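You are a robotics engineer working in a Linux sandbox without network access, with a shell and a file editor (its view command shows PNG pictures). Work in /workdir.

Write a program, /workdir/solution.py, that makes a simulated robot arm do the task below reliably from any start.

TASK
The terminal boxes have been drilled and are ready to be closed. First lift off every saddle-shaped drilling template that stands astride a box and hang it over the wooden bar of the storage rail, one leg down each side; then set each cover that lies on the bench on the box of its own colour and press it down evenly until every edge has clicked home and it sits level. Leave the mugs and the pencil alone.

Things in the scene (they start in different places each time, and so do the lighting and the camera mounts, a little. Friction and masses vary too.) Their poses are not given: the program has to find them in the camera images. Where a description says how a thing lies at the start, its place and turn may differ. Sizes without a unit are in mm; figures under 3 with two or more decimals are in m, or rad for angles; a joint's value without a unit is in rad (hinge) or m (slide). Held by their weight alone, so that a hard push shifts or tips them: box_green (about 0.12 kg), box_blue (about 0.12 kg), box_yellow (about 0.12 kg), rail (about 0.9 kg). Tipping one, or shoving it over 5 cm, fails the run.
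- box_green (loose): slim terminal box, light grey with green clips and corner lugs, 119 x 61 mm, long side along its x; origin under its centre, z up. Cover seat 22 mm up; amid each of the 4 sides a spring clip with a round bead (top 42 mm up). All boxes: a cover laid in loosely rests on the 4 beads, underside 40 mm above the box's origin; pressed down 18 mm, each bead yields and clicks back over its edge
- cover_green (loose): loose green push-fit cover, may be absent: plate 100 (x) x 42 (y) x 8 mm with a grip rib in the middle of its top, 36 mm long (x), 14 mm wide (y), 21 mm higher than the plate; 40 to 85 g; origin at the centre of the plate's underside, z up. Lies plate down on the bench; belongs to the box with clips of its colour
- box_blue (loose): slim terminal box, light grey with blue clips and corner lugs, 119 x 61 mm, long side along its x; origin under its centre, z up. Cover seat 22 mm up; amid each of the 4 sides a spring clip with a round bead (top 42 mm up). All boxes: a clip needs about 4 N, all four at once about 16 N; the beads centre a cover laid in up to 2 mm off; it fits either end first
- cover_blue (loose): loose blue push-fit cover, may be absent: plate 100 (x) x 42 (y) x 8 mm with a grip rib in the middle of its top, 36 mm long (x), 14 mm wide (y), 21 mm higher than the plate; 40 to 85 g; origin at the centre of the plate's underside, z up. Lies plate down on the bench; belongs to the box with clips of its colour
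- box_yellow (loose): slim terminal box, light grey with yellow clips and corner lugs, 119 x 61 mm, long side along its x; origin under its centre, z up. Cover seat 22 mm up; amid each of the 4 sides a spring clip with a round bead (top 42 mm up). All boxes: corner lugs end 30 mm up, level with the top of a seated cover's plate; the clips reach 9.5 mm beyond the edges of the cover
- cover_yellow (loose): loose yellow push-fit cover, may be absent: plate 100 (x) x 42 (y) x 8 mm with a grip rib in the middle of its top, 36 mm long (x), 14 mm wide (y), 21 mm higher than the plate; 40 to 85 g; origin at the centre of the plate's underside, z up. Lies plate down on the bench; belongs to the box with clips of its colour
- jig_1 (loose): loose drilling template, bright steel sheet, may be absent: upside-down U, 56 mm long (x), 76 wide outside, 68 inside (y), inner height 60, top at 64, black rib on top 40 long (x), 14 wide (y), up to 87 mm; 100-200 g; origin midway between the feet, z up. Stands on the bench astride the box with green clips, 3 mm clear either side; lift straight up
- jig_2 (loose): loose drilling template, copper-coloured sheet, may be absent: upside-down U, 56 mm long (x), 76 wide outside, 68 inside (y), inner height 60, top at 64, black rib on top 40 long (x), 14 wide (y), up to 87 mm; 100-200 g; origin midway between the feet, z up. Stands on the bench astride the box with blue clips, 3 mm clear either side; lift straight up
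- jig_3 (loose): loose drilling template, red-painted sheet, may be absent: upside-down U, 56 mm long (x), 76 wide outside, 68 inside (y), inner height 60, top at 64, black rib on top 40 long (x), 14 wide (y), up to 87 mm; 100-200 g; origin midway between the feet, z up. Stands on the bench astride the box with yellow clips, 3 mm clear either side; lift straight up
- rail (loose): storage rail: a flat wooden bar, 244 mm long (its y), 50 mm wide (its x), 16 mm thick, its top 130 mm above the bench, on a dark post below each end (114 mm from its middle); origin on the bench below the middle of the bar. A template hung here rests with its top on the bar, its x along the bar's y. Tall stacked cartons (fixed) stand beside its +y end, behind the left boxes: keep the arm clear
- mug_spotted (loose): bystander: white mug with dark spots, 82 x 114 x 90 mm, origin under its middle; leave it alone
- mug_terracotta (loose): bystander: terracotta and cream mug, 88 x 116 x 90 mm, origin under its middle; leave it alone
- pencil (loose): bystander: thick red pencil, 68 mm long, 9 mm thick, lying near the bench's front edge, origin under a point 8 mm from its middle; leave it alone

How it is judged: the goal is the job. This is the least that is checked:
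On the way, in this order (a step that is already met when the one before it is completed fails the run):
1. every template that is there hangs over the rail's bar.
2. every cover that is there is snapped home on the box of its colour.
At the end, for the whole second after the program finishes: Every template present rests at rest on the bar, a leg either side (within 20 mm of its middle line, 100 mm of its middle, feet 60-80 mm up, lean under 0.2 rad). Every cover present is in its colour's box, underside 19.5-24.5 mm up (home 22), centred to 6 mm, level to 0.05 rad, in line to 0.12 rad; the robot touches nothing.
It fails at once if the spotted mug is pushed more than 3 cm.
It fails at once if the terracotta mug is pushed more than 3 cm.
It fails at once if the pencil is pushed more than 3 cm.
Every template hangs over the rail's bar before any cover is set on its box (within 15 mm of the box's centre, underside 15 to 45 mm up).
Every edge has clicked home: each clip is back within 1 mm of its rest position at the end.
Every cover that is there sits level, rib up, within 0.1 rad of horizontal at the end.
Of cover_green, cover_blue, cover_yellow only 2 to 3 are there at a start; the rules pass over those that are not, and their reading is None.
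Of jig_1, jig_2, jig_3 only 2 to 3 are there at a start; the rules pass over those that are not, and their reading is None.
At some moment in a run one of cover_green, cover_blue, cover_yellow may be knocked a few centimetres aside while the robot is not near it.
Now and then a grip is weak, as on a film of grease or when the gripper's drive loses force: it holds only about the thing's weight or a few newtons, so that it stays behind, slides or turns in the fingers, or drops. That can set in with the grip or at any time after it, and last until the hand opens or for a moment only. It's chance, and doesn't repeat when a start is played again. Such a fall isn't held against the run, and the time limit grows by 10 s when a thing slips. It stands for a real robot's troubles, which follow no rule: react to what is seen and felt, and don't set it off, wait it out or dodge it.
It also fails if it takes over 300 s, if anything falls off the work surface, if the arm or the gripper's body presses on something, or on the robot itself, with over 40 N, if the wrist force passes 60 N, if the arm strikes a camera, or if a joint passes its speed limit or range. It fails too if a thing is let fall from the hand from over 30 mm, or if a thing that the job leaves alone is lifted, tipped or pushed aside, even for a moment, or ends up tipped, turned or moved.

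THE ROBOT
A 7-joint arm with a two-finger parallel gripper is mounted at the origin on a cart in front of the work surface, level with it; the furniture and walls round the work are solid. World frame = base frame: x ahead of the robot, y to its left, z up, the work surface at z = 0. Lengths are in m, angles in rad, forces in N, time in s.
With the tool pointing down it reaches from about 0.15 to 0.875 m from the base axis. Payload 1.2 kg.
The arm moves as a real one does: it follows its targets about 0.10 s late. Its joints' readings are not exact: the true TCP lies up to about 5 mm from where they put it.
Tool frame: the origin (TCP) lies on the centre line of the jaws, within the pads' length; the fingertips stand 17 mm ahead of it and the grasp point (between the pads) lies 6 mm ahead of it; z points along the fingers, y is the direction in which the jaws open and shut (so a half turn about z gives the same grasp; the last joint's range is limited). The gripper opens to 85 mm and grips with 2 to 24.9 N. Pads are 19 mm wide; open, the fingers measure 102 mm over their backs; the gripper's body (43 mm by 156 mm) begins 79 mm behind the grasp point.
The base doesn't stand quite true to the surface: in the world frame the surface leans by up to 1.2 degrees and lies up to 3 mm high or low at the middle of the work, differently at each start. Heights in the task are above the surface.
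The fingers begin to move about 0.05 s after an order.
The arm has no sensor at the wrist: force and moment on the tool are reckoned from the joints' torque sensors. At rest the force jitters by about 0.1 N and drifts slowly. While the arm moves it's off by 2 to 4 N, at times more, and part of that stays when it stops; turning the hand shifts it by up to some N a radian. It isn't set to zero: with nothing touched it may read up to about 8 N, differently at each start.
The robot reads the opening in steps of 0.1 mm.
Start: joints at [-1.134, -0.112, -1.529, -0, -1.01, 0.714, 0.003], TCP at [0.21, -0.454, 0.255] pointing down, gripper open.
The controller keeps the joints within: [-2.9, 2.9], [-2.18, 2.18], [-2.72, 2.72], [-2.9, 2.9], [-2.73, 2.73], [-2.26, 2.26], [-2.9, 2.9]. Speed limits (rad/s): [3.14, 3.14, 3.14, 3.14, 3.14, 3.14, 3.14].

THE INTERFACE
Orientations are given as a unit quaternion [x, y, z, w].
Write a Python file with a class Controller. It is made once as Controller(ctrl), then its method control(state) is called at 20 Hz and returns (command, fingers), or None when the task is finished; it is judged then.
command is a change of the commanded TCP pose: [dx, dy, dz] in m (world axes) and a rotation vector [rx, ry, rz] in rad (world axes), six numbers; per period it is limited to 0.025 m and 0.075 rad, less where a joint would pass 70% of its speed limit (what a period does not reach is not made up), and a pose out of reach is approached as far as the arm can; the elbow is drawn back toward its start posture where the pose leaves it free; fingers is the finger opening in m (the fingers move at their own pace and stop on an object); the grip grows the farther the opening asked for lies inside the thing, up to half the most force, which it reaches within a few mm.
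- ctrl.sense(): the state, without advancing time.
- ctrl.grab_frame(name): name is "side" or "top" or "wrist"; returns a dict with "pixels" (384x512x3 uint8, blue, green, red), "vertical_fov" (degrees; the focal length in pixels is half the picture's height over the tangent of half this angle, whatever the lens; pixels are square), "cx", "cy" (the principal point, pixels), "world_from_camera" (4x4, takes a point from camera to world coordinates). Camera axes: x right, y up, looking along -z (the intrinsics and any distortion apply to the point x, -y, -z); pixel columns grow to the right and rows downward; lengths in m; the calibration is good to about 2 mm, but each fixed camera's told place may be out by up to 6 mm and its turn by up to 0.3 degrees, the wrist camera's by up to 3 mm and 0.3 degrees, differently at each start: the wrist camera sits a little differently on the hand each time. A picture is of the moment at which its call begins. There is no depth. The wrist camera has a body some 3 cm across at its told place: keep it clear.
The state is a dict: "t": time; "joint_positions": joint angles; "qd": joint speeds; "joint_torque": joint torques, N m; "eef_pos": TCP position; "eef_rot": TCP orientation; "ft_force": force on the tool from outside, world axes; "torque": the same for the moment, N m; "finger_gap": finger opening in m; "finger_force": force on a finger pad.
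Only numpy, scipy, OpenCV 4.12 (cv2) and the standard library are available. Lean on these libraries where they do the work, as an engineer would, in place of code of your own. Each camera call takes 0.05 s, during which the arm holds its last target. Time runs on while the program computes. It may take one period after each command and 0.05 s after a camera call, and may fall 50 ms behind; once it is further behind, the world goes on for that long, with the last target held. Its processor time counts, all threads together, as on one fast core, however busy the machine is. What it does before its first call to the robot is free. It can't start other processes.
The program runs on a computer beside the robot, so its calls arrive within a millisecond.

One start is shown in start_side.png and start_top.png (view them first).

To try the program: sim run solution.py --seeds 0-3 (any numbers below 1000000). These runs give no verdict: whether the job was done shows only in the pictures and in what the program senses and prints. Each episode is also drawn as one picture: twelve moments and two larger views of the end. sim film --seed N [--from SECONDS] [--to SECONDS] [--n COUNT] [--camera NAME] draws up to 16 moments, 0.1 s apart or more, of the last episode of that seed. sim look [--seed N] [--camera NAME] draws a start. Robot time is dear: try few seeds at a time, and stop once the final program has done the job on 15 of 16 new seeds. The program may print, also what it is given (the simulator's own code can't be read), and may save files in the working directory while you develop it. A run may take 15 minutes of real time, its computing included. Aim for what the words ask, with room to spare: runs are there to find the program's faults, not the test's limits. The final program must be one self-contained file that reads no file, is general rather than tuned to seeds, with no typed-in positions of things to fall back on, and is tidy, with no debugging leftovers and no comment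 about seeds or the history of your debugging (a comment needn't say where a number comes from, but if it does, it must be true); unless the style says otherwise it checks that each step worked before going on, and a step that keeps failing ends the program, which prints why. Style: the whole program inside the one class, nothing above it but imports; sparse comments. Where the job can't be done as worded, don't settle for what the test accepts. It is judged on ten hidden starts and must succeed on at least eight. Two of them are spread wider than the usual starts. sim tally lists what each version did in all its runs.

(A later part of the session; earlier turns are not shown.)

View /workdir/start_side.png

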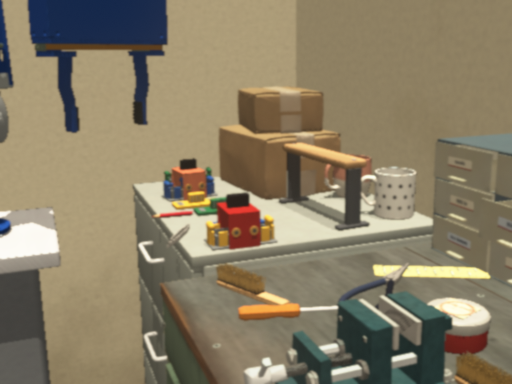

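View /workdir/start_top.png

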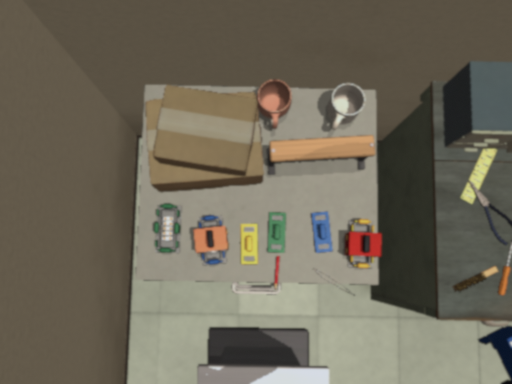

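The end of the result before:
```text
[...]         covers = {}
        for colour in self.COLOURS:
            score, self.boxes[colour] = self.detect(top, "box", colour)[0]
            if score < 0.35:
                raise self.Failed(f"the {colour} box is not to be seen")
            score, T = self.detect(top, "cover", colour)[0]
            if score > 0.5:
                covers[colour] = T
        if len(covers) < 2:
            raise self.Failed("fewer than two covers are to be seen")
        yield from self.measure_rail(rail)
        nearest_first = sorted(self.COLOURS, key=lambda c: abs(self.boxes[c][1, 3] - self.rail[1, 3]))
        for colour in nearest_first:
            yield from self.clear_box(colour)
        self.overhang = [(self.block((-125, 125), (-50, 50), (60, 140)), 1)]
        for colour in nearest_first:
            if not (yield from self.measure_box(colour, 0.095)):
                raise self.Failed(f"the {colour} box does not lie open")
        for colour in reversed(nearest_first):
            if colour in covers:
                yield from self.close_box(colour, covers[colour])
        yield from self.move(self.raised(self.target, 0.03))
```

```bash
cd /workdir && ls pics | grep -E '_9\.png'; ls d | grep -E '(^|[^0-9])9([^0-9]|$)' | head -20; sim film --seed 9 --camera top --n 16; cat inj.py 2>/dev/null | head -40
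```

```text
film_17_9.png
film_18_9.png
look_9.png
picture: /workdir/pics/part_4_9.png
```

View /workdir/pics/part_4_9.png

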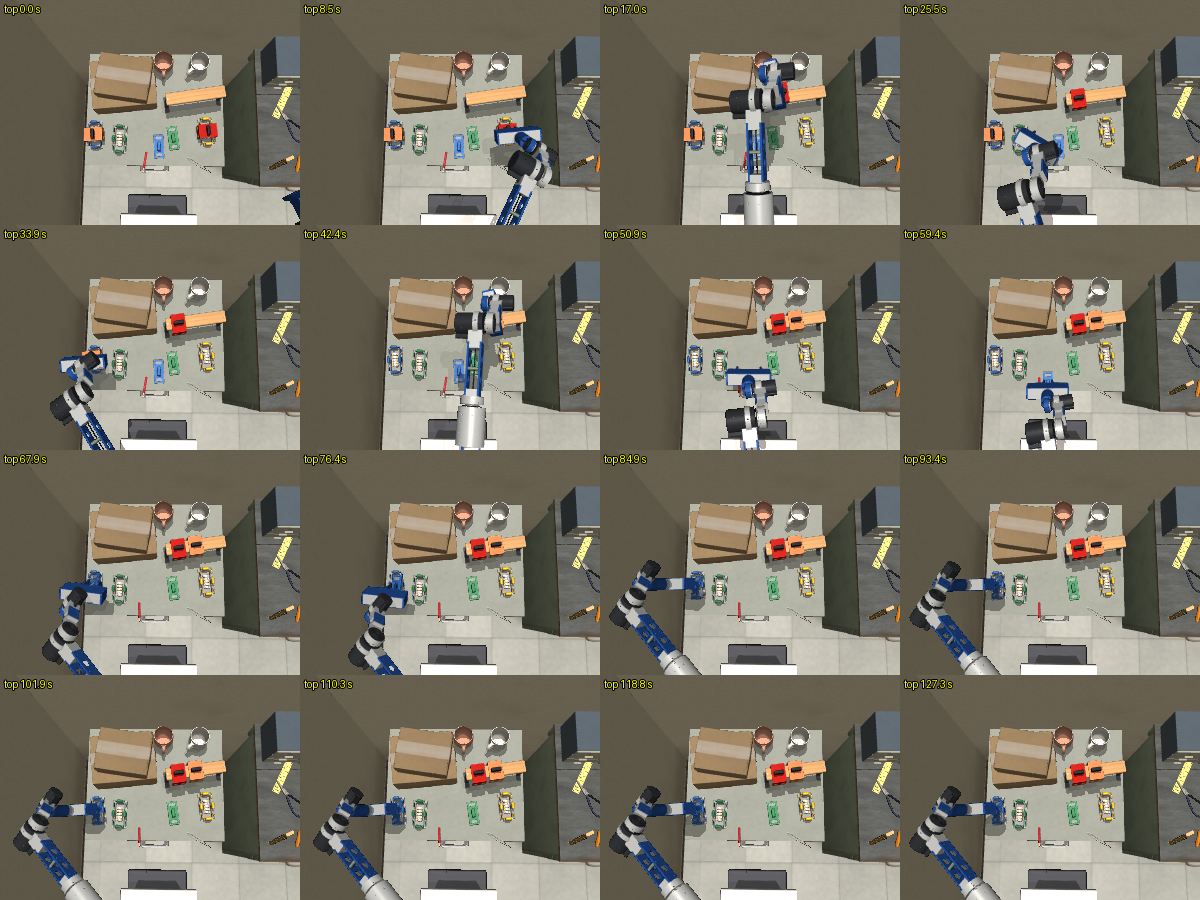

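```bash
cd /workdir && sim film --seed 9 --camera top --from 42 --to 57 --n 16; sim film --seed 9 --camera wrist --from 47 --to 64 --n 16
```

```text
picture: /workdir/pics/part_5_9.png
picture: /workdir/pics/part_6_9.png
```

View /workdir/pics/part_5_9.png

View /workdir/pics/part_6_9.png

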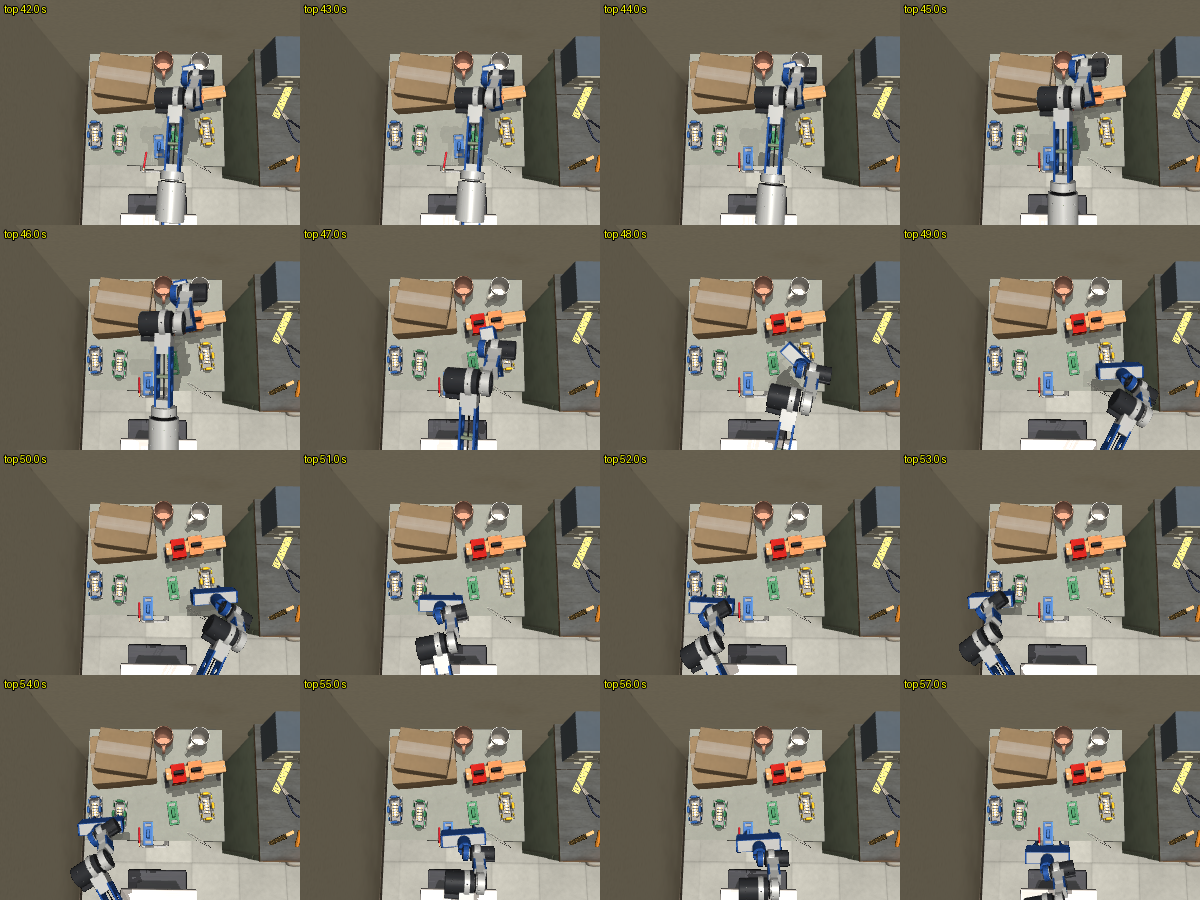

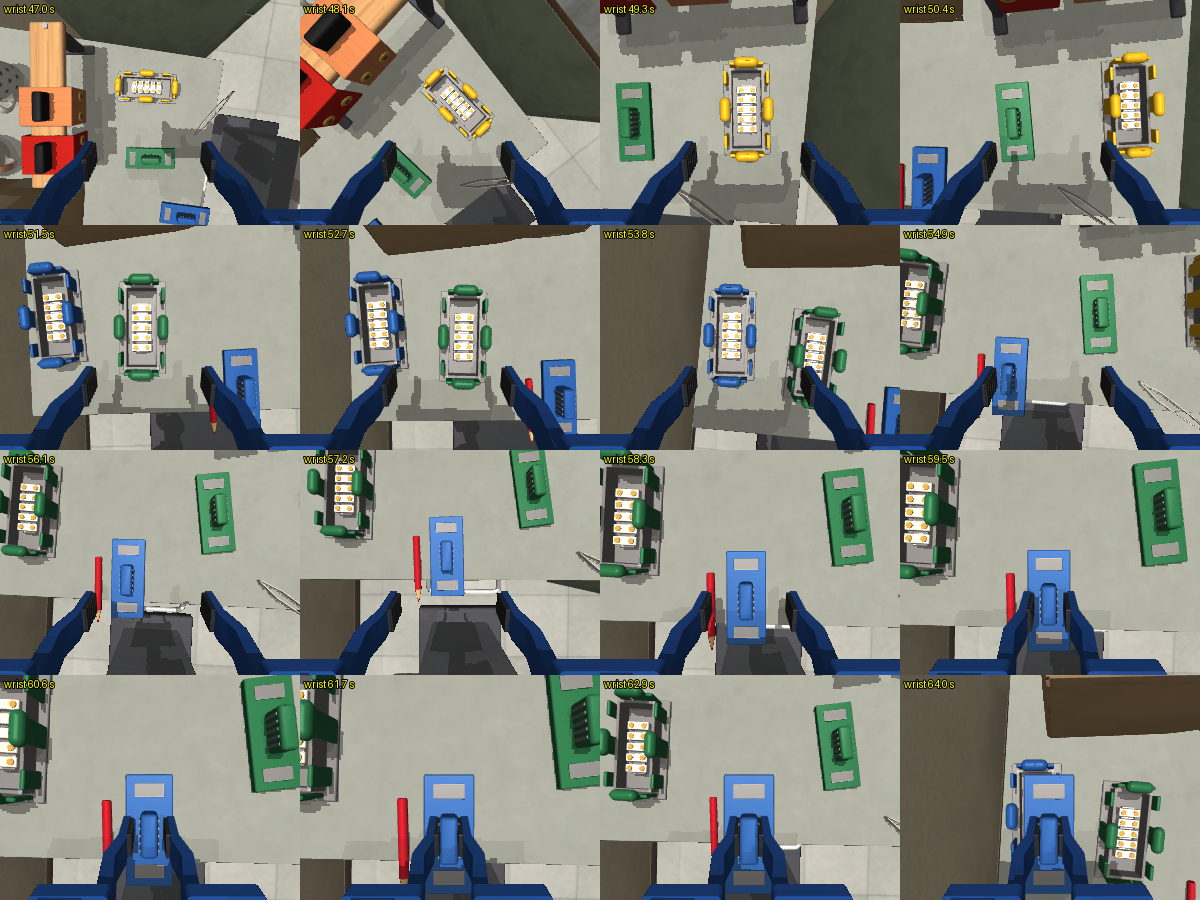

